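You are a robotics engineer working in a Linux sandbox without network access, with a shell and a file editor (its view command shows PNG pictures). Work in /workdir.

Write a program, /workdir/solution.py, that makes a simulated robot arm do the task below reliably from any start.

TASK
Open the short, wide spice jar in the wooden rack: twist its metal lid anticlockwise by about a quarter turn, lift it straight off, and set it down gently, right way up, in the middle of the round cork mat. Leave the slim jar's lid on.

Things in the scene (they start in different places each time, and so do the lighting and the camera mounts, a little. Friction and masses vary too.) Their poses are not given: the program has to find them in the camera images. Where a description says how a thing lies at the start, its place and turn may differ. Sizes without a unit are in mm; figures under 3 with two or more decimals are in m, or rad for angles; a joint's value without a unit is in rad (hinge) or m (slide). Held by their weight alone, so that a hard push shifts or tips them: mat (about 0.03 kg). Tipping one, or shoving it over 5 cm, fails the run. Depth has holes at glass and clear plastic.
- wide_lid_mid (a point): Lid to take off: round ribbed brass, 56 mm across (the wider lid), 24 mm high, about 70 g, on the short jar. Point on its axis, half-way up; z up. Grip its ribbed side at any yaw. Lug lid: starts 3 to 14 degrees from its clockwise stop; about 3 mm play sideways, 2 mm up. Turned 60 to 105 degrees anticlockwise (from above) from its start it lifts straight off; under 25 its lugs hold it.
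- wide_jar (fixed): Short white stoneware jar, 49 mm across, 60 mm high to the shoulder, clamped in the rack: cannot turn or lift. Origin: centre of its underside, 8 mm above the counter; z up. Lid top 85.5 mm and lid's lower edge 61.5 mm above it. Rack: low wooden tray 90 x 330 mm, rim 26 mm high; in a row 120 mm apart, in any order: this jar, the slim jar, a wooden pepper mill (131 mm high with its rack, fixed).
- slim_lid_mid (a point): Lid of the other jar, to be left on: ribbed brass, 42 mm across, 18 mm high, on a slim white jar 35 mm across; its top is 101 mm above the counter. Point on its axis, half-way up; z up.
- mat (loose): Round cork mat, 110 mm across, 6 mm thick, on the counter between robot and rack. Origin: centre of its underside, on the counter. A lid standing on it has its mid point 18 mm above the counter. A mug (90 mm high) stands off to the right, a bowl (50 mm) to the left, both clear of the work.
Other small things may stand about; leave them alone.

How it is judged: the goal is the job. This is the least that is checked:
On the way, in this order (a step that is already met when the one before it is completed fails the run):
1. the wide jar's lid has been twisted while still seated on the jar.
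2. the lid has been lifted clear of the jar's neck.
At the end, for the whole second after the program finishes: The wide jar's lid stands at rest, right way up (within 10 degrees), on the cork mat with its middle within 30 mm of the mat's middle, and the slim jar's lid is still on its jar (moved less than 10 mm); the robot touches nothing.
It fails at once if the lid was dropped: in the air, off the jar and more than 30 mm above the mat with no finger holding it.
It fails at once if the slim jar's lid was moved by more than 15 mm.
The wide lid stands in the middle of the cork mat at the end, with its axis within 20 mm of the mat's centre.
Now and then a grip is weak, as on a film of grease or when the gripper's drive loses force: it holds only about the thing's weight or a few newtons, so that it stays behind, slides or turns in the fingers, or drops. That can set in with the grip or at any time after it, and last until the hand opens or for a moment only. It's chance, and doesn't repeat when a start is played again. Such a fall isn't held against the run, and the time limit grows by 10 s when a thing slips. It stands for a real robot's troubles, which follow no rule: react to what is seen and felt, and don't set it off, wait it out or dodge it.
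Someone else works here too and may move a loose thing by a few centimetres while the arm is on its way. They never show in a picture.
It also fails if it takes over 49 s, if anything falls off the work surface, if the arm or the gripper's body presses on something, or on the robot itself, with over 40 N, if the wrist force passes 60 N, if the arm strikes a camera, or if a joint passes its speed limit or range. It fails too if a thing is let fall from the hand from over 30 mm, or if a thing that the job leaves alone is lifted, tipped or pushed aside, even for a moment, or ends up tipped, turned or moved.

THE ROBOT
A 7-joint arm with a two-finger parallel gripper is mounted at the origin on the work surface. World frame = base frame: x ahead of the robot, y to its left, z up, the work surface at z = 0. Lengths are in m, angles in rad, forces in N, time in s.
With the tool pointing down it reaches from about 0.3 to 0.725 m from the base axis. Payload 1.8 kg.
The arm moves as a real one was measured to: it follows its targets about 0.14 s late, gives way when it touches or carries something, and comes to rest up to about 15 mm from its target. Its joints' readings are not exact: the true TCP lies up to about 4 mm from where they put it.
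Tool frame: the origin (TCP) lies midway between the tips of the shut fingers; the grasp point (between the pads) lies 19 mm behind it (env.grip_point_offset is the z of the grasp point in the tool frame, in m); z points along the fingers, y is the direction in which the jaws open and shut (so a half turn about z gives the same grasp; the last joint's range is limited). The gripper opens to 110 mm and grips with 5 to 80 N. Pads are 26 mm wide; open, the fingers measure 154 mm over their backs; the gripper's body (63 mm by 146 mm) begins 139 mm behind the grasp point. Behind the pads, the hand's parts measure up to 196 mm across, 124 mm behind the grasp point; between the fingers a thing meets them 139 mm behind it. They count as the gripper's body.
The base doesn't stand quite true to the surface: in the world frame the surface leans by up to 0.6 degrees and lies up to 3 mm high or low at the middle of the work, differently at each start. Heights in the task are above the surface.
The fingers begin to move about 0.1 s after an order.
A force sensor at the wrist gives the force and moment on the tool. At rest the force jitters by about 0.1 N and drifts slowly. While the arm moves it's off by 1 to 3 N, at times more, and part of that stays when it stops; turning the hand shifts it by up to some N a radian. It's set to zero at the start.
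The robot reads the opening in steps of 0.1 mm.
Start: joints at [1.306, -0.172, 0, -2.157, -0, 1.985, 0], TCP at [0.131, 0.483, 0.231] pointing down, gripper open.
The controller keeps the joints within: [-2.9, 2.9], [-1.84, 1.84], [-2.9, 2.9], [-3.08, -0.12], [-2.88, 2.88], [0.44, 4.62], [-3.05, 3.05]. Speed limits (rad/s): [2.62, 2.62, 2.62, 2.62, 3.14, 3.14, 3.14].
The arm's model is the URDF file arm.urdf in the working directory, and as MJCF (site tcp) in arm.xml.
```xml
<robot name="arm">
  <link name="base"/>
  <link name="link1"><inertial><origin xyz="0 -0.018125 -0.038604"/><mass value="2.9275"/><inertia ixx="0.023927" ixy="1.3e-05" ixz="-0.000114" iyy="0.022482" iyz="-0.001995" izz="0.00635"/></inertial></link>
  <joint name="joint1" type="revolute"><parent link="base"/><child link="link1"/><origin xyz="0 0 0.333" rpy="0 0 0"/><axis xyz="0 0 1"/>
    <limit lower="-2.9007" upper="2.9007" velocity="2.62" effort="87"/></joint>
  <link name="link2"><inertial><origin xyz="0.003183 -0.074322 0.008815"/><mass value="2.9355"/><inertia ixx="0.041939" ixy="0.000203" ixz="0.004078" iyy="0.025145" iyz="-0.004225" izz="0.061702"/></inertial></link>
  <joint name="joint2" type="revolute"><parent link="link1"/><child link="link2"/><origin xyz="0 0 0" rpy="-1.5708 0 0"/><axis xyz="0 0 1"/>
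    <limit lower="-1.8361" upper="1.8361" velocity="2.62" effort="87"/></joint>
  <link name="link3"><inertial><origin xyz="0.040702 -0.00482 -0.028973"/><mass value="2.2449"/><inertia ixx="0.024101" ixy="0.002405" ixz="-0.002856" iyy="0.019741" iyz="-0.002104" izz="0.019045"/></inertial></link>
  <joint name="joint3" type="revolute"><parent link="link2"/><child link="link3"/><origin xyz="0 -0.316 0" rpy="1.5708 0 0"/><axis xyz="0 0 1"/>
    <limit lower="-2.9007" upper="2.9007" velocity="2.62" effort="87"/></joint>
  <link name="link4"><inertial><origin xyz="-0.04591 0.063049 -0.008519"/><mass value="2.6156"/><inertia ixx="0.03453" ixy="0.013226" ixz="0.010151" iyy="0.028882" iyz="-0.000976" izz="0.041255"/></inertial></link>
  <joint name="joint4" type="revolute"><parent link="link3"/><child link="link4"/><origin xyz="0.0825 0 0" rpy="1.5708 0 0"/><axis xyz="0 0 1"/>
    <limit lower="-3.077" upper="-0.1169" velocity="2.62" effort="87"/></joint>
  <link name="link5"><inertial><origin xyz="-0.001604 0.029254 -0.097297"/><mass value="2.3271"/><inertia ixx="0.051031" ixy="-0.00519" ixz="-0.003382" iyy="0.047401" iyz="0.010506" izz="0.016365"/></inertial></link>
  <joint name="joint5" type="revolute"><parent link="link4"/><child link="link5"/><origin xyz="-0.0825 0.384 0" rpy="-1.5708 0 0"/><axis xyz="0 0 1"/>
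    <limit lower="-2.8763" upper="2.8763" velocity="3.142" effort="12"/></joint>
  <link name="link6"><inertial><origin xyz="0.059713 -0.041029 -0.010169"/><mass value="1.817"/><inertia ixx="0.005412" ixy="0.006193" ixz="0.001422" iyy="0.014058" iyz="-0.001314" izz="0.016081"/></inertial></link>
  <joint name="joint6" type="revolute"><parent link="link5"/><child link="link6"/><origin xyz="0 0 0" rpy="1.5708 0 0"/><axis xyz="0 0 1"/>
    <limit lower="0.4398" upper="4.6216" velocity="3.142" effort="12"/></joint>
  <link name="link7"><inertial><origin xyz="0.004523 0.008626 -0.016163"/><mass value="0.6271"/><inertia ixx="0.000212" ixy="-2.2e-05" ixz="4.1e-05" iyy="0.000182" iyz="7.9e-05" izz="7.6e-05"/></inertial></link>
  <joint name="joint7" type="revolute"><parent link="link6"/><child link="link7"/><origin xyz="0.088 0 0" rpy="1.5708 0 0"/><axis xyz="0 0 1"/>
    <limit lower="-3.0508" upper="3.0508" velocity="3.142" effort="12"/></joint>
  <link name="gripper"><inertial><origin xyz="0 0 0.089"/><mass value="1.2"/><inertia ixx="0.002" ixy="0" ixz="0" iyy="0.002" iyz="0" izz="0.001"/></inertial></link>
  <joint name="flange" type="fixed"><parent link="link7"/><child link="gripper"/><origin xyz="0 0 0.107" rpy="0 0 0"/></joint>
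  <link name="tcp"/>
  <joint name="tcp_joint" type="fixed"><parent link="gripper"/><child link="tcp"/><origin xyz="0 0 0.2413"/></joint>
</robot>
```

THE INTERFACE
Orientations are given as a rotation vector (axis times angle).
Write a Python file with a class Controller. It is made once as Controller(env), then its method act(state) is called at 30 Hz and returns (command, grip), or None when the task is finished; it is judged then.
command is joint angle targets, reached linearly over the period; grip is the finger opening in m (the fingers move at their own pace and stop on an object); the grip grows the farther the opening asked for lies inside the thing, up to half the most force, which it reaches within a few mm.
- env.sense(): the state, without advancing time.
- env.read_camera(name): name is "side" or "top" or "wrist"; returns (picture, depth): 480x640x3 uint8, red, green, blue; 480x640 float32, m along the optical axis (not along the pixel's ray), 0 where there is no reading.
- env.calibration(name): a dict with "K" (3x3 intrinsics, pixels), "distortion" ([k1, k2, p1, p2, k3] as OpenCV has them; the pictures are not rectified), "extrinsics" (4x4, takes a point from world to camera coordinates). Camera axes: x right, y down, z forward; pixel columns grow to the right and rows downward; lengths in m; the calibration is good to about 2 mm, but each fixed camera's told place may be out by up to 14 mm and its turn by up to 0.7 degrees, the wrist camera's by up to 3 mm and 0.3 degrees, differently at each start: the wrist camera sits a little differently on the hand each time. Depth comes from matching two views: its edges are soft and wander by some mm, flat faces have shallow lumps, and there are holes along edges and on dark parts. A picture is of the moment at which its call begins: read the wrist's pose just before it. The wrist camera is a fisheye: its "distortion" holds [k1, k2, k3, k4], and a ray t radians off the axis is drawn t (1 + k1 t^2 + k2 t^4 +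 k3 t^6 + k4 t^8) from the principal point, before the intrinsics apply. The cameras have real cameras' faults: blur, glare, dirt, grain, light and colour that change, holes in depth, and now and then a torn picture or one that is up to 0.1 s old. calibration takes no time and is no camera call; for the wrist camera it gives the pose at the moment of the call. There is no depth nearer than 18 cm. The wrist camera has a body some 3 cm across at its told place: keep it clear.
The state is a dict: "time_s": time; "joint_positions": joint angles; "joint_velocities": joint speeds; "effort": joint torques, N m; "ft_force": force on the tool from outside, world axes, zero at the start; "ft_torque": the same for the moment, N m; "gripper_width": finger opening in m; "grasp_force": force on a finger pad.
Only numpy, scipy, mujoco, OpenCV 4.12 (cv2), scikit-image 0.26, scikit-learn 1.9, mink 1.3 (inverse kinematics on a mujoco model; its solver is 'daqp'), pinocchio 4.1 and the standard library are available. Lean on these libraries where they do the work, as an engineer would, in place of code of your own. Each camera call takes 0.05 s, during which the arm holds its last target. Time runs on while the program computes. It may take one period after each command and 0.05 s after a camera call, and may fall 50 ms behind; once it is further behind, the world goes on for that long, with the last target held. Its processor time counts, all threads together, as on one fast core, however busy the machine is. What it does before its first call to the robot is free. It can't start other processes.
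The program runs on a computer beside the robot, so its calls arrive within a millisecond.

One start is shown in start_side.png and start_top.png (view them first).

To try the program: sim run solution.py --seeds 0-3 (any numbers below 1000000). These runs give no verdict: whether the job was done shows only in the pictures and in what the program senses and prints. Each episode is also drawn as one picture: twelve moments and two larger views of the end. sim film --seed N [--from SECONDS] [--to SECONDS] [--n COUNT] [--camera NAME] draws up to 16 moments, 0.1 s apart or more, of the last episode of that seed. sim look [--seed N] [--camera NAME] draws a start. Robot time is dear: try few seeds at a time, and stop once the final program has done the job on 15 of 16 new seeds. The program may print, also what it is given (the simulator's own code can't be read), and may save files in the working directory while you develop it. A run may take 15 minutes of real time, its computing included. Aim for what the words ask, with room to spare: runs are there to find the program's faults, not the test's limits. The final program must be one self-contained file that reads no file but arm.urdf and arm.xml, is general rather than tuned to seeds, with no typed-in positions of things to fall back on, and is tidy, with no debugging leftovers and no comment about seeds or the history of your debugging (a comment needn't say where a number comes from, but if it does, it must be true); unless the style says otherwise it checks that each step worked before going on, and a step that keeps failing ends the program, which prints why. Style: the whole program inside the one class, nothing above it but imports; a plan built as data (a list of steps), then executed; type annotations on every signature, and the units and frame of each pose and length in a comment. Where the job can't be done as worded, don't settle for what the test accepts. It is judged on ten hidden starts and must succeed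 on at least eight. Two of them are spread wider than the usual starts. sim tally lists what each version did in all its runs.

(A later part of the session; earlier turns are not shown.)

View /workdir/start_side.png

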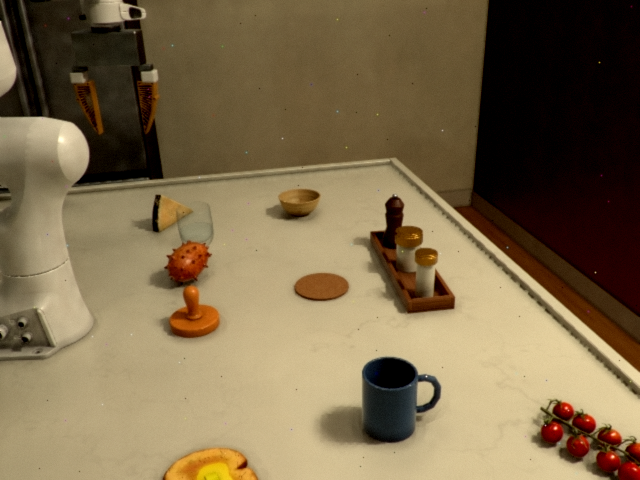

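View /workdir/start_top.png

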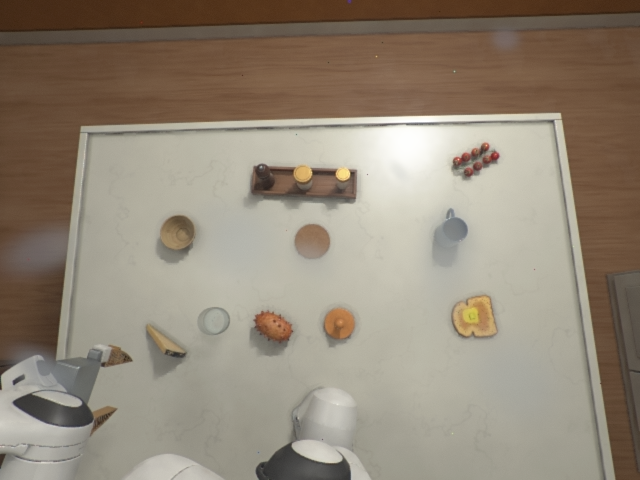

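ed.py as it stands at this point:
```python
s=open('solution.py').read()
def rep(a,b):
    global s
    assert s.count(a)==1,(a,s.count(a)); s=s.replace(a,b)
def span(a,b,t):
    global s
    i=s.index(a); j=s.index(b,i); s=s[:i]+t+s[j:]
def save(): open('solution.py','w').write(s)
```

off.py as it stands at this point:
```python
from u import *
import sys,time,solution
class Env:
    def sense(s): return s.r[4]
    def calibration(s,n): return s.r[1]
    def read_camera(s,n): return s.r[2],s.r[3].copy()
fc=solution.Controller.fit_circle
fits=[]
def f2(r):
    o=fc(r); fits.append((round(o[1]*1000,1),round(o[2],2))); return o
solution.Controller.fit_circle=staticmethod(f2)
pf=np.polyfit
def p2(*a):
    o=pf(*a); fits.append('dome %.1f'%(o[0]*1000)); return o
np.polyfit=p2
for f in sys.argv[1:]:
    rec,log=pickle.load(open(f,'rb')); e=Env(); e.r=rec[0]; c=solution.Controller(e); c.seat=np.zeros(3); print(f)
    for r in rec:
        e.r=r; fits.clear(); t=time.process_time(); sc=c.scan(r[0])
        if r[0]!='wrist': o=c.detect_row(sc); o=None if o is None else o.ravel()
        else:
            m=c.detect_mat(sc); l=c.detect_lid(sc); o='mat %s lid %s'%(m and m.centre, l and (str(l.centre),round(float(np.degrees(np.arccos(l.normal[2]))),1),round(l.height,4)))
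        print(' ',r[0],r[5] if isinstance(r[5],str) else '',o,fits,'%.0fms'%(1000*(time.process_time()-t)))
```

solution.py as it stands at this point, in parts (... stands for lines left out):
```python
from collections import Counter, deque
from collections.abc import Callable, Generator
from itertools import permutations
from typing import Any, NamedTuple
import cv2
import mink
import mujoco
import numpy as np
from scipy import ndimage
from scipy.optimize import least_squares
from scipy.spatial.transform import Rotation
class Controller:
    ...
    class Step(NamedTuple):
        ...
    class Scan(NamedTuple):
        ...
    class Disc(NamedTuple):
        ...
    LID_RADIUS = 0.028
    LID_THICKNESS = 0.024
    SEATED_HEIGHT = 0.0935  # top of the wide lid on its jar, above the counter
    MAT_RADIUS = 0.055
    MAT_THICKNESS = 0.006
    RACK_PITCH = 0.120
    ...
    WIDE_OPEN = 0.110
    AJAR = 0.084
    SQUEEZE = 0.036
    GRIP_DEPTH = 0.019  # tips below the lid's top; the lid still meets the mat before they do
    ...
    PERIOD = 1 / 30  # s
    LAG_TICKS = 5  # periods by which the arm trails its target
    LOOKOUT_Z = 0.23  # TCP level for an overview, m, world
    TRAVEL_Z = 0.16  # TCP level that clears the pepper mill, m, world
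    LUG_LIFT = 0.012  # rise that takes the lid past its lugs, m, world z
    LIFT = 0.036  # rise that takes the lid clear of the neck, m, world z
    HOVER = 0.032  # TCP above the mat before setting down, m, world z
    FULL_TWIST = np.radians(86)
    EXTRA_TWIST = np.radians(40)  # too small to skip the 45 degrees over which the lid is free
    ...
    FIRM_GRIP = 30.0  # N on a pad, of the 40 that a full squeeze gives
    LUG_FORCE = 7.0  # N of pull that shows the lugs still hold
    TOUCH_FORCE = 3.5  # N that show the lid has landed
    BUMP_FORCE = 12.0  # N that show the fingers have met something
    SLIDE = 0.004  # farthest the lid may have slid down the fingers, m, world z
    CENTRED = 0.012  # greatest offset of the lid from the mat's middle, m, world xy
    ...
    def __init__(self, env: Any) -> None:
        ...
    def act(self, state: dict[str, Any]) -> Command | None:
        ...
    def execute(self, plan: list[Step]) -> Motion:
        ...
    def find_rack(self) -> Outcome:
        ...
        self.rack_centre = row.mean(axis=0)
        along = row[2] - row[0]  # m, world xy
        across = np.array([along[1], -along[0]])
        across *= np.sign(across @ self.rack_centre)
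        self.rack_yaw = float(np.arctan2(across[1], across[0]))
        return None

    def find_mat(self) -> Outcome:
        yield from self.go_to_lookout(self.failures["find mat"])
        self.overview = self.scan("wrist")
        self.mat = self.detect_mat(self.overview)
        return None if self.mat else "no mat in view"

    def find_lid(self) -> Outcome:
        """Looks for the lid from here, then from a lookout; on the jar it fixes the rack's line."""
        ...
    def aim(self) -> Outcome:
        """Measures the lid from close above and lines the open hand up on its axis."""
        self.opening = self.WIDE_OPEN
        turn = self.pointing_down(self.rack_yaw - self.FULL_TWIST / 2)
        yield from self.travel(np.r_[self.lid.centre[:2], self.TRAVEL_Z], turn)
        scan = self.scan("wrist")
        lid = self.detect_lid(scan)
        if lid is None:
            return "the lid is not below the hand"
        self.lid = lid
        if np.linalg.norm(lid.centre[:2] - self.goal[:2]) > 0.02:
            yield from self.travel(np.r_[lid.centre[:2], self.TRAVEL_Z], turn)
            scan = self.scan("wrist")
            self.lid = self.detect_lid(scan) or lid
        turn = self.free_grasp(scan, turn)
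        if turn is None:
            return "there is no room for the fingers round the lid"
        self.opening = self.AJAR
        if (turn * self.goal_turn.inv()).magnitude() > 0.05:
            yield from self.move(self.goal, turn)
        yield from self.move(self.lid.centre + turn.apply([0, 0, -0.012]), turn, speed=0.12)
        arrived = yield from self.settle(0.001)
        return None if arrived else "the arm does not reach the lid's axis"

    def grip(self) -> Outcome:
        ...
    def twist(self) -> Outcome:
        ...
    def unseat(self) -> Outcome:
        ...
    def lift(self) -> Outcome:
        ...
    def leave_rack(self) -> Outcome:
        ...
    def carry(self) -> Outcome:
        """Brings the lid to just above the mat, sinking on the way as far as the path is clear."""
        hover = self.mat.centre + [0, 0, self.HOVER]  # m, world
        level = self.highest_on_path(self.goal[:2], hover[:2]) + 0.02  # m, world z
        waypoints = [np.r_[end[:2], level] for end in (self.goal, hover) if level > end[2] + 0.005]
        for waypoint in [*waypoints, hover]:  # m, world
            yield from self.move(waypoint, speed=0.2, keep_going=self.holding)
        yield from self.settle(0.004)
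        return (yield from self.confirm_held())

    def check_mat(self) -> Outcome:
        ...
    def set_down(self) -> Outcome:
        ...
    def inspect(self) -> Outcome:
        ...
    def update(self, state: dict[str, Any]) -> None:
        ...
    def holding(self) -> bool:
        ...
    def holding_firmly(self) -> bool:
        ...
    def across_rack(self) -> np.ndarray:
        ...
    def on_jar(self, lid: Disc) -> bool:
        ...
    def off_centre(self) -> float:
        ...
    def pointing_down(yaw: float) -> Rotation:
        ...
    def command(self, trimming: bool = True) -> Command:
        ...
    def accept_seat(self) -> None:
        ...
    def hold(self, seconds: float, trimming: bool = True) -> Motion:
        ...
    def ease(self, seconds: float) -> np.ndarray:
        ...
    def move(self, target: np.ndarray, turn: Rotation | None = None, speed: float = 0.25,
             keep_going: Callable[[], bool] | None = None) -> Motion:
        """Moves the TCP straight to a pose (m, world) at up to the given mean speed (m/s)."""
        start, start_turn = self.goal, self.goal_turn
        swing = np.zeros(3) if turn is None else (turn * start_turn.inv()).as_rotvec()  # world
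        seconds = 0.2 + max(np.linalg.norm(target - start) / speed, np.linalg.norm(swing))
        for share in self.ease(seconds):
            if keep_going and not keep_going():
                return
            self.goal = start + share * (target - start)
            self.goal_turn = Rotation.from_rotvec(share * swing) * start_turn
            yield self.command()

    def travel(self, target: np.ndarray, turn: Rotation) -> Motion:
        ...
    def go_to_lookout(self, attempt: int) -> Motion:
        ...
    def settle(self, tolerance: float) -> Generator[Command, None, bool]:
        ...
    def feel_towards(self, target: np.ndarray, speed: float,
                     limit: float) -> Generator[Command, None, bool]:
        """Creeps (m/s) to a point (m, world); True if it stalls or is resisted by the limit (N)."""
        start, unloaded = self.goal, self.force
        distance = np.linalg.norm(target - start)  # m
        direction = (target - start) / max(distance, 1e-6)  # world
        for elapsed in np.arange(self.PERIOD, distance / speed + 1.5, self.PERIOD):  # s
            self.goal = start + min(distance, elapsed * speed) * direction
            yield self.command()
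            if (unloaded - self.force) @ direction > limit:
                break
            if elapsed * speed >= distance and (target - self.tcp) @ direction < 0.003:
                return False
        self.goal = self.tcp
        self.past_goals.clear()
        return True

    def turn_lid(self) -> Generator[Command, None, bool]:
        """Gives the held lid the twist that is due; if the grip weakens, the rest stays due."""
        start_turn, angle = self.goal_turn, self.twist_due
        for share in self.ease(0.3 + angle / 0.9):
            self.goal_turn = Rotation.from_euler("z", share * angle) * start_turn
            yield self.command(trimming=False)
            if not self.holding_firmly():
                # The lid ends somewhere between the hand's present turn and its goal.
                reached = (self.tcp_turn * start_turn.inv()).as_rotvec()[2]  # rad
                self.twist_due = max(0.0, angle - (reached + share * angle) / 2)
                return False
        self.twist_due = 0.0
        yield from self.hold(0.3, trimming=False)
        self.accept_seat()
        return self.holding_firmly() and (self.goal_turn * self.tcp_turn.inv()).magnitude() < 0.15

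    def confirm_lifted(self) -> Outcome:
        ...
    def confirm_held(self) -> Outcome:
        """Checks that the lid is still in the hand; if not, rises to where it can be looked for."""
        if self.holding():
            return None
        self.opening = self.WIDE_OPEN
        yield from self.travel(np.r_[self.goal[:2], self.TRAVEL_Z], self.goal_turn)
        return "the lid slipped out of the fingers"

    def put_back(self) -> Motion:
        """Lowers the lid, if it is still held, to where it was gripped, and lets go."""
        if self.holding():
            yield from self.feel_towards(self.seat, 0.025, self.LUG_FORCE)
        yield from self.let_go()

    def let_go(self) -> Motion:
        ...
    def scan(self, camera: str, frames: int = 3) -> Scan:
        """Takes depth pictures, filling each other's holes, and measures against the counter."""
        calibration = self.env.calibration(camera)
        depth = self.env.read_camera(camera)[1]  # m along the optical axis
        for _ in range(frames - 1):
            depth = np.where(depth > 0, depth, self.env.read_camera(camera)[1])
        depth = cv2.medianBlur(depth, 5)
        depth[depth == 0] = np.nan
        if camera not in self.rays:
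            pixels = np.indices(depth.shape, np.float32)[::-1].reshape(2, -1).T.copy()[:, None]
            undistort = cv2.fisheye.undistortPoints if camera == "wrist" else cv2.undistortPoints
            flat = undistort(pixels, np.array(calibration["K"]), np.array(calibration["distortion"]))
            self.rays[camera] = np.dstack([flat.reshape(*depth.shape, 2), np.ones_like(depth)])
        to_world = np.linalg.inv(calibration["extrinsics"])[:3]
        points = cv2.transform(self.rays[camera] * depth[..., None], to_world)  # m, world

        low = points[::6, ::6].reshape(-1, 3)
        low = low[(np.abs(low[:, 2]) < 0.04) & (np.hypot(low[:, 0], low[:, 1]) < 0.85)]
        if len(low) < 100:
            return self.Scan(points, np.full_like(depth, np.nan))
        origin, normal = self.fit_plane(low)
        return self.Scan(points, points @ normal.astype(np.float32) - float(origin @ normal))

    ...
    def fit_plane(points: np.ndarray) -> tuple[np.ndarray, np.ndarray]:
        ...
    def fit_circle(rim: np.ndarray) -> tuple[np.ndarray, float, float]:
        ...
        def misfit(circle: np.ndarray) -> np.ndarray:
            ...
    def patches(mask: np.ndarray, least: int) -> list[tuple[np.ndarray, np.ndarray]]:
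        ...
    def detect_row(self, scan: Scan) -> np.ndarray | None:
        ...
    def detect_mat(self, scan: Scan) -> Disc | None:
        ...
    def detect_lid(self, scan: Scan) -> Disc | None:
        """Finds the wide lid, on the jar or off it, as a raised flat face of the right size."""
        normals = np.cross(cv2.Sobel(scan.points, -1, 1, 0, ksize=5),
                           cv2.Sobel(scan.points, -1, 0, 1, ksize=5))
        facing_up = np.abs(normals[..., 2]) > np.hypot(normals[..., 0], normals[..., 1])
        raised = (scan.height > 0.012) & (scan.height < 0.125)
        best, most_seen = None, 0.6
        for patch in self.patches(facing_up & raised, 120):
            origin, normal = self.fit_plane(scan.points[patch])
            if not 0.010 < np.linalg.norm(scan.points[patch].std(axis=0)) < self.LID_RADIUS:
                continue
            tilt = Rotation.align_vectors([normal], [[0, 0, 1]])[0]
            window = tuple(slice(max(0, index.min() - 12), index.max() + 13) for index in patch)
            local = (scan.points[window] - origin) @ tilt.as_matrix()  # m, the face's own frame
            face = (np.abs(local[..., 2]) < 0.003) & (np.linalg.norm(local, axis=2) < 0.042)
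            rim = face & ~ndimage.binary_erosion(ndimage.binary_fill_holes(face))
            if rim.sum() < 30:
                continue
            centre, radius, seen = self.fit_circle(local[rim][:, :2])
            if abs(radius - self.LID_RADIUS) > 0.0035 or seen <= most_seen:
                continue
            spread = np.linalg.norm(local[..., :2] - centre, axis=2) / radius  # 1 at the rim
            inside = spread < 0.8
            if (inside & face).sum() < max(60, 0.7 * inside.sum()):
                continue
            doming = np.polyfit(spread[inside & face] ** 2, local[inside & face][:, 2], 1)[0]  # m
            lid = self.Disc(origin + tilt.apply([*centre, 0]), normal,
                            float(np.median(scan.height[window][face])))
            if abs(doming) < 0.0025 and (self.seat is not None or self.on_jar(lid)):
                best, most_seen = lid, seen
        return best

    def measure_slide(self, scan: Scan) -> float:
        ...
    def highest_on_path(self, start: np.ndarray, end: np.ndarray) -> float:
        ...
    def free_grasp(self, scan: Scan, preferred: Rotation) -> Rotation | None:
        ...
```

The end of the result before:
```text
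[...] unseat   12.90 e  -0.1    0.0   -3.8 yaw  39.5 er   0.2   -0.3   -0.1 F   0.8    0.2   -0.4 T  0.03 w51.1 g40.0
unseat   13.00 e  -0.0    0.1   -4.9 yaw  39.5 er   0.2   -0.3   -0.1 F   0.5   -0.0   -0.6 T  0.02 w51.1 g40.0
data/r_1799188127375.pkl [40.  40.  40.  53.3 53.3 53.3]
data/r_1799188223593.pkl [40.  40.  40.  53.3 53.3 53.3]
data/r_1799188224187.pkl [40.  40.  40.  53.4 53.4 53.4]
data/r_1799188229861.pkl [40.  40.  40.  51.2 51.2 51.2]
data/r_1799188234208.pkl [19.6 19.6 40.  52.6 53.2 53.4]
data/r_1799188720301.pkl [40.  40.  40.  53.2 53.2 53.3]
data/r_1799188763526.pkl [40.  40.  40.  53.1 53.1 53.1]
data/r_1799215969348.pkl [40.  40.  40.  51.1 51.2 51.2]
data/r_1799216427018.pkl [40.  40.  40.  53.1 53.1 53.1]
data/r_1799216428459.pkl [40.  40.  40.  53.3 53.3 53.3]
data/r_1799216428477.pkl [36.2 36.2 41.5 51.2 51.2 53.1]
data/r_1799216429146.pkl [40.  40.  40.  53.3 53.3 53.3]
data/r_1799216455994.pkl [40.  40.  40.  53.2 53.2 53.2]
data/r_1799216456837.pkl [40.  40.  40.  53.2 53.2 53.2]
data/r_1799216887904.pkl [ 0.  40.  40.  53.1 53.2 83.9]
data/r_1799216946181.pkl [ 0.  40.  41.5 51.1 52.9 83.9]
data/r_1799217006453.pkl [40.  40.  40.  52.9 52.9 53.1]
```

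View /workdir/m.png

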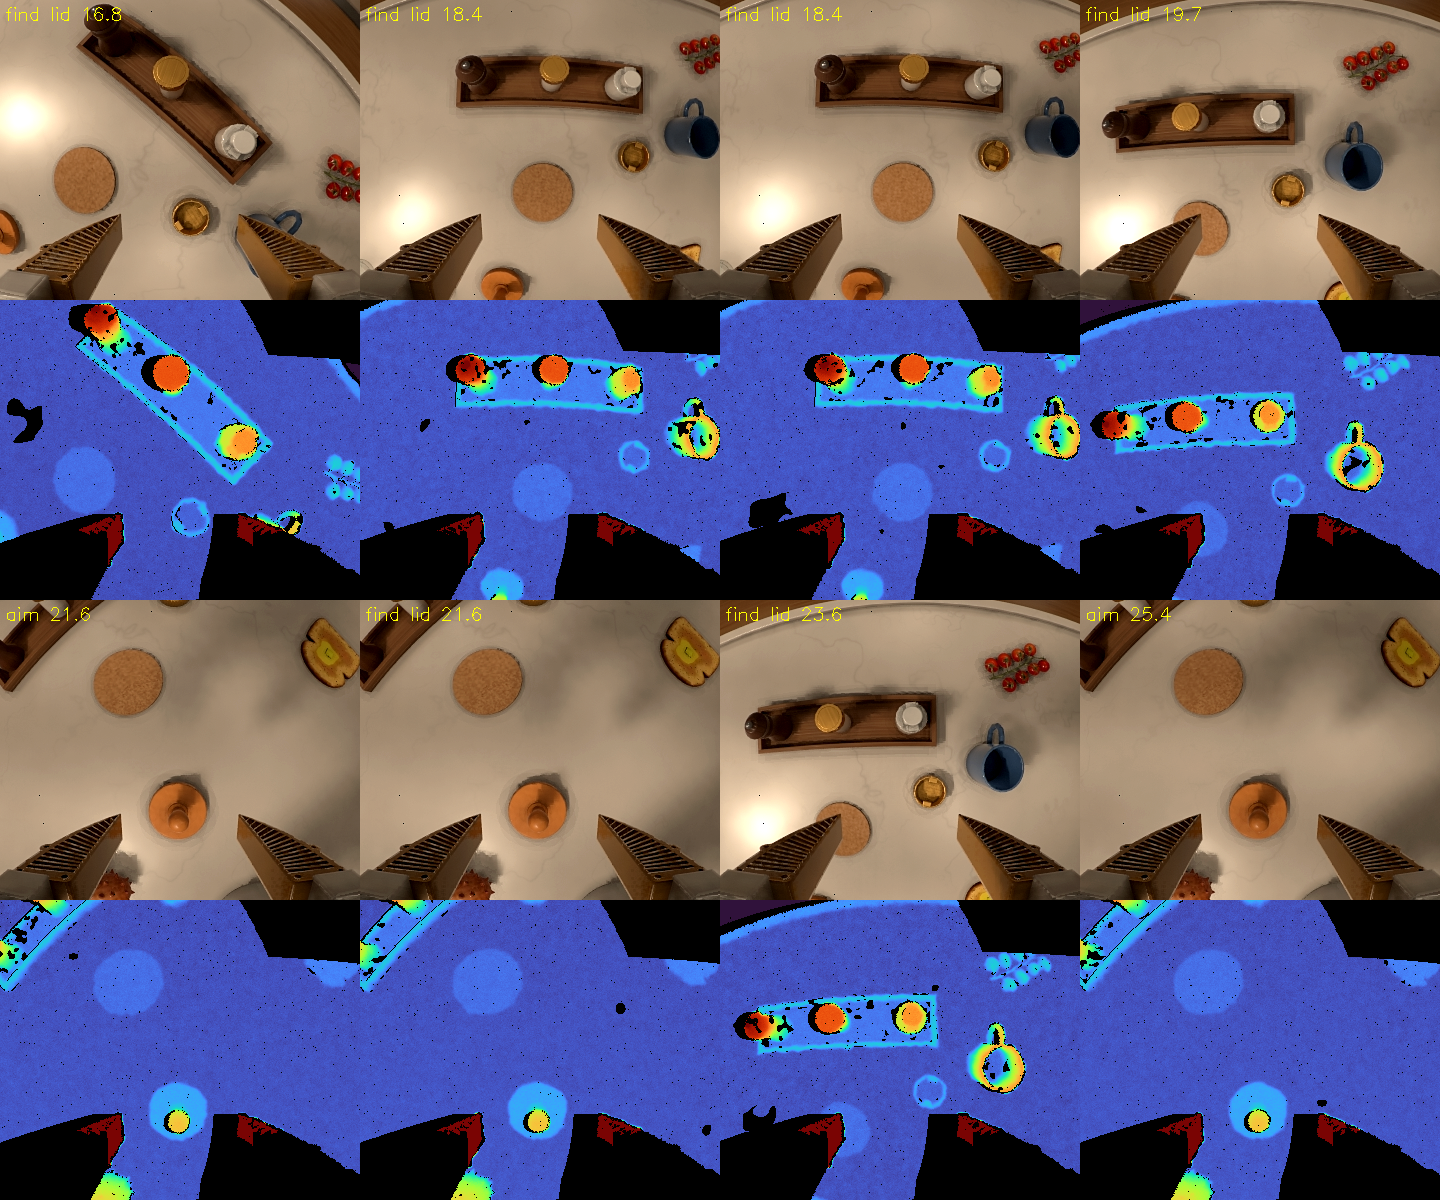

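```bash
cd /workdir; python - <<'E'
from ed import *
rep('''            if abs(doming) < 0.0025 and (self.seat is not None or self.on_jar(lid)):''','''            handled = self.seat is not None
            possible = lid.height > self.LID_THICKNESS - 0.003 if handled else self.on_jar(lid)
            if possible and abs(doming) < 0.0025:''')
rep('''        yield from self.settle(0.004)
''','''        if self.holding():
            yield from self.settle(0.004)
''')
rep('''    def find_mat(self) -> Outcome:
''','''    def find_mat(self) -> Outcome:
        """Takes the overview of the counter and finds the mat in it."""
''')
rep("start, start_turn = self.goal, self.goal_turn\n","start, start_turn = self.goal, self.goal_turn  # m, world\n")
rep("start, unloaded = self.goal, self.force\n","start, unloaded = self.goal, self.force  # m and N, world\n")
rep("start_turn, angle = self.goal_turn, self.twist_due\n","start_turn, angle = self.goal_turn, self.twist_due  # world; rad about world z\n")
rep("self.rack_yaw - self.FULL_TWIST / 2)\n","self.rack_yaw - self.FULL_TWIST / 2)  # world\n")
rep('''["extrinsics"])[:3]\n''','''["extrinsics"])[:3]  # camera's pose, m, world\n''')
rep("low = points[::6, ::6].reshape(-1, 3)\n","low = points[::6, ::6].reshape(-1, 3)  # m, world\n")
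save()
E
python off.py data/r_1799216946181.pkl | grep -c "0.27[45]"; awk 'length>101' solution.py; sed -n '1,108p;312,700p' solution.py; sim run solution.py --seeds 100-107
```

```text
0
        while (yield from self.feel_towards(self.seat + [0, 0, self.LUG_LIFT], 0.02, self.LUG_FORCE)):
                          & (np.abs(y) > self.AJAR / 2 - 0.004) & (np.abs(y) < self.AJAR / 2 + 0.026))
from collections import Counter, deque
from collections.abc import Callable, Generator
from itertools import permutations
from typing import Any, NamedTuple

import cv2
import mink
import mujoco
import numpy as np
from scipy import ndimage
from scipy.optimize import least_squares
from scipy.spatial.transform import Rotation


class Controller:
    """Twists the lid off the wide spice jar and stands it on the cork mat.

    Units are m, rad, N and s. "World" is the robot's base frame (z up). "Tool" has its origin
    at the TCP, z along the fingers and y along the jaws' travel. A "height" is measured up from
    the counter as the camera sees it.
    """

    Command = tuple[np.ndarray, float]  # joint targets (rad), finger opening (m)
    Motion = Generator[Command, None, None]
    Outcome = Generator[Command, None, str | None]  # ends with None, or with why it failed

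    class Step(NamedTuple):
        name: str
        action: Callable[[], "Controller.Outcome"]
        resume_at: str  # the step to go back to after a failure
        attempts: int

    class Scan(NamedTuple):
        points: np.ndarray  # per pixel, m, world; NaN without a reading
        height: np.ndarray  # per pixel, m above the counter; NaN without a reading

    class Disc(NamedTuple):
        centre: np.ndarray  # middle of the top face, m, world
        normal: np.ndarray  # upward unit normal of that face, world
        height: float  # of the centre, m above the counter

    # Sizes of the things, m.
    LID_RADIUS = 0.028
    LID_THICKNESS = 0.024
    SEATED_HEIGHT = 0.0935  # top of the wide lid on its jar, above the counter
    MAT_RADIUS = 0.055
    MAT_THICKNESS = 0.006
    RACK_PITCH = 0.120

    # Finger openings and the grip's depth, m, tool.
    WIDE_OPEN = 0.110
    AJAR = 0.084
    SQUEEZE = 0.036
    GRIP_DEPTH = 0.019  # tips below the lid's top; the lid still meets the mat before they do

    # Motion.
    PERIOD = 1 / 30  # s
    LAG_TICKS = 5  # periods by which the arm trails its target
    LOOKOUT_Z = 0.23  # TCP level for an overview, m, world
    TRAVEL_Z = 0.16  # TCP level that clears the pepper mill, m, world
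    LUG_LIFT = 0.012  # rise that takes the lid past its lugs, m, world z
    LIFT = 0.036  # rise that takes the lid clear of the neck, m, world z
    HOVER = 0.032  # TCP above the mat before setting down, m, world z
    FULL_TWIST = np.radians(86)
    EXTRA_TWIST = np.radians(40)  # too small to skip the 45 degrees over which the lid is free

    # Checks.
    FIRM_GRIP = 30.0  # N on a pad, of the 40 that a full squeeze gives
    LUG_FORCE = 7.0  # N of pull that shows the lugs still hold
    TOUCH_FORCE = 3.5  # N that show the lid has landed
    BUMP_FORCE = 12.0  # N that show the fingers have met something
    SLIDE = 0.004  # farthest the lid may have slid down the fingers, m, world z
    CENTRED = 0.012  # greatest offset of the lid from the mat's middle, m, world xy

    # ------------------------------------------------------------------ plan

    def __init__(self, env: Any) -> None:
        self.env = env
        model = mujoco.MjModel.from_xml_path("arm.xml")
        self.measured = mink.Configuration(model)
        self.commanded = mink.Configuration(model)
        self.tool_task = mink.FrameTask("tcp", "site", position_cost=1.0, orientation_cost=0.3)
        self.posture_task = mink.PostureTask(model, cost=[0, 0, 0.02, 0, 0, 0, 0])
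        speeds = {model.joint(i).name: 1.8 for i in range(model.njnt)}  # rad/s
        self.limits = [mink.ConfigurationLimit(model, min_distance_from_limits=0.05),
                       mink.VelocityLimit(model, speeds)]

        self.update(env.sense())
        self.commanded.update(self.measured.q)
        self.posture_task.set_target(self.measured.q)
        self.goal, self.goal_turn = self.tcp, self.tcp_turn  # wanted TCP pose, m, world
        self.trim = np.zeros(6)  # added to the goal against friction and sag, m and rad, world
        self.past_goals = deque([(self.goal, self.goal_turn)], maxlen=self.LAG_TICKS + 1)
        self.opening = self.WIDE_OPEN  # m
        self.rays: dict[str, np.ndarray] = {}  # per camera and pixel, at unit depth, camera frame

        self.rack_centre: np.ndarray | None = None  # m, world xy
        self.rack_yaw = 0.0  # heading across the rack, away from the robot, rad, world
        self.overview: Controller.Scan | None = None
        self.mat: Controller.Disc | None = None
        self.lid: Controller.Disc | None = None
        self.seat: np.ndarray | None = None  # TCP with the lid gripped, before lifting, m, world
        self.twist_due = self.FULL_TWIST  # rad, anticlockwise about world z
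        self.failures: Counter[str] = Counter()

        self.program = self.execute([
            self.Step("find rack", self.find_rack, resume_at="find rack", attempts=6),
            self.Step("find mat", self.find_mat, resume_at="find mat", attempts=5),
        return None

    # ------------------------------------------------------------------ state

    def update(self, state: dict[str, Any]) -> None:
        self.state = state
        self.force = np.asarray(state["ft_force"])  # on the tool, N, world
        self.measured.update(np.asarray(state["joint_positions"]))
        pose = self.measured.get_transform_frame_to_world("tcp", "site").as_matrix()
        self.tcp, self.tcp_turn = pose[:3, 3], Rotation.from_matrix(pose[:3, :3])  # m, world

    def holding(self) -> bool:
        """Whether something as wide as the lid, less the pads' give, keeps the fingers apart."""
        return self.SQUEEZE + 0.007 < self.state["gripper_width"] < 2 * self.LID_RADIUS + 0.006

    def holding_firmly(self) -> bool:
        return self.holding() and self.state["grasp_force"] > self.FIRM_GRIP

    def across_rack(self) -> np.ndarray:
        """Unit vector across the rack, away from the robot, world xy."""
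        return np.array([np.cos(self.rack_yaw), np.sin(self.rack_yaw)])

    def on_jar(self, lid: Disc) -> bool:
        in_rack = np.linalg.norm(lid.centre[:2] - self.rack_centre) < 1.5 * self.RACK_PITCH
        return bool(in_rack and abs(lid.height - self.SEATED_HEIGHT) < 0.004)

    def off_centre(self) -> float:
        """Distance from the lid's axis to the mat's middle, as last seen, m, world xy."""
        return float(np.linalg.norm(self.lid.centre[:2] - self.mat.centre[:2]))

    # ------------------------------------------------------------------ motion

    @staticmethod
    def pointing_down(yaw: float) -> Rotation:
        """Tool orientation in the world with the fingers down and tool x at this yaw (rad)."""
        return Rotation.from_euler("xz", [np.pi, yaw])

    def command(self, trimming: bool = True) -> Command:
        """One period's command for the goal pose; when slow, the trim integrates the error."""
        self.past_goals.append((self.goal, self.goal_turn))
        due, due_turn = self.past_goals[0]  # where the TCP should be by now, m, world
        slow = (np.linalg.norm(self.goal - due) < 0.009
                and np.abs(self.state["joint_velocities"]).max() < 0.2)
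        if trimming and slow:
            error = np.r_[due - self.tcp, (due_turn * self.tcp_turn.inv()).as_rotvec()]
            bound = np.repeat([0.004, 0.012], 3)  # m, rad
            self.trim += 3.0 * self.PERIOD * np.clip(error, -bound, bound)
            self.trim = np.clip(self.trim, -5 * bound, 5 * bound)
        turn = Rotation.from_rotvec(self.trim[3:]) * self.goal_turn
        self.tool_task.set_target(mink.SE3.from_rotation_and_translation(
            mink.SO3.from_matrix(turn.as_matrix()), self.goal + self.trim[:3]))
        velocity = mink.solve_ik(self.commanded, [self.tool_task, self.posture_task],
                                 self.PERIOD, "daqp", damping=1e-4, limits=self.limits)
        self.commanded.integrate_inplace(velocity, self.PERIOD)
        return self.commanded.q, self.opening

    def accept_seat(self) -> None:
        """Takes the TCP's position as the goal and the seat, leaving the arm's command as it is."""
        self.trim[:3] += self.goal - self.tcp
        self.goal = self.seat = self.tcp
        self.past_goals.clear()

    def hold(self, seconds: float, trimming: bool = True) -> Motion:
        for _ in range(round(seconds / self.PERIOD)):
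            yield self.command(trimming)

    def ease(self, seconds: float) -> np.ndarray:
        """Share of a move done after each period, starting and ending at rest."""
        share = np.linspace(0, 1, int(np.ceil(seconds / self.PERIOD)) + 1)[1:]
        return (1 - np.cos(np.pi * share)) / 2

    def move(self, target: np.ndarray, turn: Rotation | None = None, speed: float = 0.25,
             keep_going: Callable[[], bool] | None = None) -> Motion:
        """Moves the TCP straight to a pose (m, world) at up to the given mean speed (m/s)."""
        start, start_turn = self.goal, self.goal_turn  # m, world
        swing = np.zeros(3) if turn is None else (turn * start_turn.inv()).as_rotvec()  # world
        seconds = 0.2 + max(np.linalg.norm(target - start) / speed, np.linalg.norm(swing))
        for share in self.ease(seconds):
            if keep_going and not keep_going():
                return
            self.goal = start + share * (target - start)
            self.goal_turn = Rotation.from_rotvec(share * swing) * start_turn
            yield self.command()

    def travel(self, target: np.ndarray, turn: Rotation) -> Motion:
        """Rises above the things, moves to a pose (m, world) and comes to rest for a picture."""
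        if self.goal[2] < self.TRAVEL_Z - 0.005:
            yield from self.move(np.r_[self.goal[:2], self.TRAVEL_Z])
        yield from self.move(target, turn, speed=0.3)
        yield from self.hold(0.4)

    def go_to_lookout(self, attempt: int) -> Motion:
        """Goes to look over the counter in front of the rack, from a new spot at each attempt."""
        # From the rack's centre, m: across it away from the robot, and along it to the left.
        offsets = [(-0.19, 0.0), (-0.12, -0.12), (-0.12, 0.12), (-0.27, -0.1), (-0.27, 0.1)]
        offset = Rotation.from_euler("z", self.rack_yaw).apply([*offsets[attempt], 0])  # m, world
        yield from self.travel(np.r_[self.rack_centre, self.LOOKOUT_Z] + offset,
                               self.pointing_down(self.rack_yaw))

    def settle(self, tolerance: float) -> Generator[Command, None, bool]:
        """Waits for the TCP to come within a tolerance (m) of the goal; False if it stays far."""
        for _ in range(round(1.5 / self.PERIOD)):
            yield self.command()
            still = np.abs(self.state["joint_velocities"]).max() < 0.03
            if still and np.linalg.norm(self.goal - self.tcp) < tolerance:
                break
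        return bool(np.linalg.norm(self.goal - self.tcp) < 4 * tolerance)

    def feel_towards(self, target: np.ndarray, speed: float,
                     limit: float) -> Generator[Command, None, bool]:
        """Creeps (m/s) to a point (m, world); True if it stalls or is resisted by the limit (N)."""
        start, unloaded = self.goal, self.force  # m and N, world
        distance = np.linalg.norm(target - start)  # m
        direction = (target - start) / max(distance, 1e-6)  # world
        for elapsed in np.arange(self.PERIOD, distance / speed + 1.5, self.PERIOD):  # s
            self.goal = start + min(distance, elapsed * speed) * direction
            yield self.command()
            if (unloaded - self.force) @ direction > limit:
                break
            if elapsed * speed >= distance and (target - self.tcp) @ direction < 0.003:
                return False
        self.goal = self.tcp
        self.past_goals.clear()
        return True

    def turn_lid(self) -> Generator[Command, None, bool]:
        """Gives the held lid the twist that is due; if the grip weakens, the rest stays due."""
        start_turn, angle = self.goal_turn, self.twist_due  # world; rad about world z
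        for share in self.ease(0.3 + angle / 0.9):
            self.goal_turn = Rotation.from_euler("z", share * angle) * start_turn
            yield self.command(trimming=False)
            if not self.holding_firmly():
                # The lid ends somewhere between the hand's present turn and its goal.
                reached = (self.tcp_turn * start_turn.inv()).as_rotvec()[2]  # rad
                self.twist_due = max(0.0, angle - (reached + share * angle) / 2)
                return False
        self.twist_due = 0.0
        yield from self.hold(0.3, trimming=False)
        self.accept_seat()
        return self.holding_firmly() and (self.goal_turn * self.tcp_turn.inv()).magnitude() < 0.15

    def confirm_lifted(self) -> Outcome:
        """Checks by feel and by sight that the lid rose with the hand; puts it back if not."""
        if self.holding_firmly() and self.measure_slide(self.scan("wrist", frames=1)) < self.SLIDE:
            return None
        yield from self.put_back()
        return "the lid slipped in the fingers"

    def confirm_held(self) -> Outcome:
        """Checks that the lid is still in the hand; if not, rises to where it can be looked for."""
        if self.holding():
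            return None
        self.opening = self.WIDE_OPEN
        yield from self.travel(np.r_[self.goal[:2], self.TRAVEL_Z], self.goal_turn)
        return "the lid slipped out of the fingers"

    def put_back(self) -> Motion:
        """Lowers the lid, if it is still held, to where it was gripped, and lets go."""
        if self.holding():
            yield from self.feel_towards(self.seat, 0.025, self.LUG_FORCE)
        yield from self.let_go()

    def let_go(self) -> Motion:
        self.opening = self.AJAR
        yield from self.hold(0.6, trimming=False)

    # ------------------------------------------------------------------ perception

    def scan(self, camera: str, frames: int = 3) -> Scan:
        """Takes depth pictures, filling each other's holes, and measures against the counter."""
        calibration = self.env.calibration(camera)
        depth = self.env.read_camera(camera)[1]  # m along the optical axis
        for _ in range(frames - 1):
            depth = np.where(depth > 0, depth, self.env.read_camera(camera)[1])
        depth = cv2.medianBlur(depth, 5)
        depth[depth == 0] = np.nan
        if camera not in self.rays:
            pixels = np.indices(depth.shape, np.float32)[::-1].reshape(2, -1).T.copy()[:, None]
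            undistort = cv2.fisheye.undistortPoints if camera == "wrist" else cv2.undistortPoints
            flat = undistort(pixels, np.array(calibration["K"]), np.array(calibration["distortion"]))
            self.rays[camera] = np.dstack([flat.reshape(*depth.shape, 2), np.ones_like(depth)])
        to_world = np.linalg.inv(calibration["extrinsics"])[:3]  # camera's pose, m, world
        points = cv2.transform(self.rays[camera] * depth[..., None], to_world)  # m, world

        low = points[::6, ::6].reshape(-1, 3)  # m, world
        low = low[(np.abs(low[:, 2]) < 0.04) & (np.hypot(low[:, 0], low[:, 1]) < 0.85)]
        if len(low) < 100:
            return self.Scan(points, np.full_like(depth, np.nan))
        origin, normal = self.fit_plane(low)
        return self.Scan(points, points @ normal.astype(np.float32) - float(origin @ normal))

    @staticmethod
    def fit_plane(points: np.ndarray) -> tuple[np.ndarray, np.ndarray]:
        """A point (m) and the upward unit normal of the plane most points lie in, all world."""
        kept = points = points.astype(float)
        for _ in range(5):
            origin = kept.mean(axis=0)
            normal = np.linalg.eigh(np.cov(kept.T))[1][:, 0]
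            gap = np.abs((points - origin) @ normal)  # m
            kept = points[gap <= 3 * np.median(gap)]
        return origin, normal if normal[2] > 0 else -normal

    @staticmethod
    def fit_circle(rim: np.ndarray) -> tuple[np.ndarray, float, float]:
        """Centre (m), radius (m) and share seen of a circle through 2D points, in their frame."""
        def misfit(circle: np.ndarray) -> np.ndarray:
            return np.linalg.norm(rim - circle[:2], axis=1) - circle[2]

        middle = rim.mean(axis=0, dtype=float)
        guess = np.r_[middle, np.linalg.norm(rim - middle, axis=1).mean()]
        fit = least_squares(misfit, guess, loss="soft_l1", f_scale=0.0005, max_nfev=30)
        spokes = rim[np.abs(fit.fun) < 0.0025] - fit.x[:2]
        sectors = np.unique(np.arctan2(spokes[:, 1], spokes[:, 0]) // np.radians(15))
        return fit.x[:2], float(fit.x[2]), len(sectors) / 24

    @staticmethod
    def patches(mask: np.ndarray, least: int) -> list[tuple[np.ndarray, np.ndarray]]:
        """Pixel rows and columns of each connected patch with at least so many pixels."""
        labels = cv2.connectedComponents(mask.astype(np.uint8))[1]
        found = ndimage.value_indices(labels, ignore_value=0).values()
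        return [patch for patch in found if len(patch[0]) >= least]

    def detect_row(self, scan: Scan) -> np.ndarray | None:
        """Places (m, world xy) of the three slender things that best match the rack's row."""
        tops = [scan.points[patch][:, :2]
                for patch in self.patches((scan.height > 0.07) & (scan.height < 0.15), 15)]
        spots = [top.mean(axis=0, dtype=float) for top in tops
                 if top.std(axis=0).max() < 0.025 and np.linalg.norm(top[0]) < 0.95]
        best, least_misfit = None, 0.05  # m
        for first, middle, last in permutations(spots, 3):
            misfit = (abs(np.linalg.norm(last - first) - 2 * self.RACK_PITCH)
                      + np.linalg.norm(first + last - 2 * middle))
            if misfit < least_misfit:
                best, least_misfit = np.array([first, middle, last]), misfit
        return best

    def detect_mat(self, scan: Scan) -> Disc | None:
        """Finds the mat by the part of its rim that is seen to step down to the counter."""
        kernel = np.ones((5, 5), np.uint8)
        raised = np.abs(scan.height - self.MAT_THICKNESS - 0.001) < 0.004
        raised = cv2.morphologyEx(raised.astype(np.uint8), cv2.MORPH_OPEN, kernel)
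        by_counter = cv2.dilate((scan.height < self.MAT_THICKNESS / 2).astype(np.uint8), None) > 0
        best, most_seen = None, 0.3
        for patch in self.patches(raised, 300):
            face, height = scan.points[patch], float(np.median(scan.height[patch]))
            rim = face[by_counter[patch], :2]  # m, world xy
            if len(rim) < 40 or abs(height - self.MAT_THICKNESS) > 0.002:
                continue
            centre, radius, seen = self.fit_circle(rim)
            if abs(radius - self.MAT_RADIUS) < 0.005 and seen > most_seen:
                best = self.Disc(np.r_[centre, np.median(face[:, 2])], np.array([0, 0, 1.0]), height)
                most_seen = seen
        return best

    def detect_lid(self, scan: Scan) -> Disc | None:
        """Finds the wide lid, on the jar or off it, as a raised flat face of the right size."""
        normals = np.cross(cv2.Sobel(scan.points, -1, 1, 0, ksize=5),
                           cv2.Sobel(scan.points, -1, 0, 1, ksize=5))
        facing_up = np.abs(normals[..., 2]) > np.hypot(normals[..., 0], normals[..., 1])
        raised = (scan.height > 0.012) & (scan.height < 0.125)
        best, most_seen = None, 0.6
        for patch in self.patches(facing_up & raised, 120):
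            origin, normal = self.fit_plane(scan.points[patch])
            if not 0.010 < np.linalg.norm(scan.points[patch].std(axis=0)) < self.LID_RADIUS:
                continue
            tilt = Rotation.align_vectors([normal], [[0, 0, 1]])[0]
            window = tuple(slice(max(0, index.min() - 12), index.max() + 13) for index in patch)
            local = (scan.points[window] - origin) @ tilt.as_matrix()  # m, the face's own frame
            face = (np.abs(local[..., 2]) < 0.003) & (np.linalg.norm(local, axis=2) < 0.042)
            rim = face & ~ndimage.binary_erosion(ndimage.binary_fill_holes(face))
            if rim.sum() < 30:
                continue
            centre, radius, seen = self.fit_circle(local[rim][:, :2])
            if abs(radius - self.LID_RADIUS) > 0.0035 or seen <= most_seen:
                continue
            spread = np.linalg.norm(local[..., :2] - centre, axis=2) / radius  # 1 at the rim
            inside = spread < 0.8
            if (inside & face).sum() < max(60, 0.7 * inside.sum()):
                continue
            doming = np.polyfit(spread[inside & face] ** 2, local[inside & face][:, 2], 1)[0]  # m
            lid = self.Disc(origin + tilt.apply([*centre, 0]), normal,
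                            float(np.median(scan.height[window][face])))
            handled = self.seat is not None
            possible = lid.height > self.LID_THICKNESS - 0.003 if handled else self.on_jar(lid)
            if possible and abs(doming) < 0.0025:
                best, most_seen = lid, seen
        return best

    def measure_slide(self, scan: Scan) -> float:
        """How much less the lid is seen to have risen than the hand since the grip, m, world z."""
        expected = self.lid.centre + self.tcp - self.seat  # middle of the lid's top, m, world
        offsets = scan.points[::2, ::2].reshape(-1, 3) - expected  # m, world axes
        top = offsets[(np.hypot(offsets[:, 0], offsets[:, 1]) < 0.6 * self.LID_RADIUS)
                      & (np.abs(offsets[:, 2]) < self.LIFT)]
        return -float(np.median(top[:, 2])) if len(top) > 10 else 0.0

    def highest_on_path(self, start: np.ndarray, end: np.ndarray) -> float:
        """Top (m, world z) of what the hand passes over between two places (m, world xy)."""
        standing = (self.overview.height > 0.012) & (self.overview.height < self.TRAVEL_Z)
        # Opening the mask drops the thin trail of false points along the fingers' soft edges.
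        standing = cv2.morphologyEx(standing.astype(np.uint8), cv2.MORPH_OPEN, np.ones((3, 3)))
        things = self.overview.points[standing > 0]  # m, world
        offsets, path = things[:, :2] - start, end - start  # m, world xy
        share = np.clip(offsets @ path / max(path @ path, 1e-9), 0, 1)
        passed = np.linalg.norm(offsets - np.outer(share, path), axis=1) < 0.06
        return float(things[passed, 2].max(initial=0.0))

    def free_grasp(self, scan: Scan, preferred: Rotation) -> Rotation | None:
        """The orientation (world) along the lid's axis, nearest the preferred, that hits nothing."""
        if self.lid.normal[2] < np.cos(np.radians(6)):
            preferred = Rotation.align_vectors([self.lid.normal], [[0, 0, 1]])[0] * preferred
        around = scan.points[::2, ::2].reshape(-1, 3) - self.lid.centre  # m, world axes
        around = around[(np.linalg.norm(around[:, :2], axis=1) < 0.15)
                        & (around[:, 2] < self.tcp[2] - self.lid.centre[2] - 0.015)]
        for degrees in sorted(range(-90, 90, 10), key=abs):
            turn = preferred * Rotation.from_euler("z", degrees, degrees=True)
            x, y, z = turn.inv().apply(around).T  # from the lid's top, m, tool axes
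            in_the_way = ((np.abs(x) < 0.017) & (z < self.GRIP_DEPTH)
                          & (np.abs(y) > self.AJAR / 2 - 0.004) & (np.abs(y) < self.AJAR / 2 + 0.026))
            if in_the_way.sum() < 5:
                return turn
        return None
seed 100: ran (20.27 s)
  peaks (forces smoothed over 0.04 s; joint_speed as a share of its limit): {'wrist_N': 4.62, 'joint_speed': 0.47}
  printed:
    Done: the lid stands 3.9 mm from the mat's middle.
seed 101: ran (21.73 s)
  peaks (forces smoothed over 0.04 s; joint_speed as a share of its limit): {'wrist_N': 3.72, 'joint_speed': 0.48}
  printed:
    Done: the lid stands 3.1 mm from the mat's middle.
seed 102: ran (23.92 s)
  peaks (forces smoothed over 0.04 s; joint_speed as a share of its limit): {'wrist_N': 6.64, 'joint_speed': 0.51}; upsets: ['mat was moved 26 mm at 14.5 s']
  printed:
    16.6 s: 'check mat' failed: the mat is not where it was.
    Done: the lid stands 1.5 mm from the mat's middle.
seed 103: ran (22.65 s)
  peaks (forces smoothed over 0.04 s; joint_speed as a share of its limit): {'wrist_N': 5.54, 'joint_speed': 0.46}; upsets: ['mat was moved 18 mm at 7.9 s']
  printed:
    15.9 s: 'check mat' failed: the mat is not where it was.
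    Done: the lid stands 3.8 mm from the mat's middle.
seed 104: ran (21.13 s)
  peaks (forces smoothed over 0.04 s; joint_speed as a share of its limit): {'wrist_N': 3.97, 'joint_speed': 0.45}
  printed:
    Done: the lid stands 2.3 mm from the mat's middle.
seed 105: ran (22.18 s)
  peaks (forces smoothed over 0.04 s; joint_speed as a share of its limit): {'wrist_N': 5.73, 'joint_speed': 0.4}; upsets: ['mat was moved 29 mm at 13.2 s']
  printed:
    15.0 s: 'check mat' failed: the mat is not where it was.
    Done: the lid stands 2.2 mm from the mat's middle.
seed 106: ran (20.9 s)
  peaks (forces smoothed over 0.04 s; joint_speed as a share of its limit): {'wrist_N': 3.27, 'joint_speed': 0.46}
  printed:
    Done: the lid stands 3.0 mm from the mat's middle.
seed 107: ran (21.43 s)
  peaks (forces smoothed over 0.04 s; joint_speed as a share of its limit): {'wrist_N': 6.01, 'joint_speed': 0.47}
  printed:
    Done: the lid stands 2.3 mm from the mat's middle.
seed 100 drawn, picture: /workdir/pics/film_30_100.png
seed 101 drawn, picture: /workdir/pics/film_30_101.png
seed 102 drawn, picture: /workdir/pics/film_30_102.png
seed 103 drawn, picture: /workdir/pics/film_30_103.png
seed 104 drawn, picture: /workdir/pics/film_30_104.png
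seed 105 drawn, picture: /workdir/pics/film_30_105.png
seed 106 drawn, picture: /workdir/pics/film_30_106.png
seed 107 drawn, picture: /workdir/pics/film_30_107.png
8 run
```

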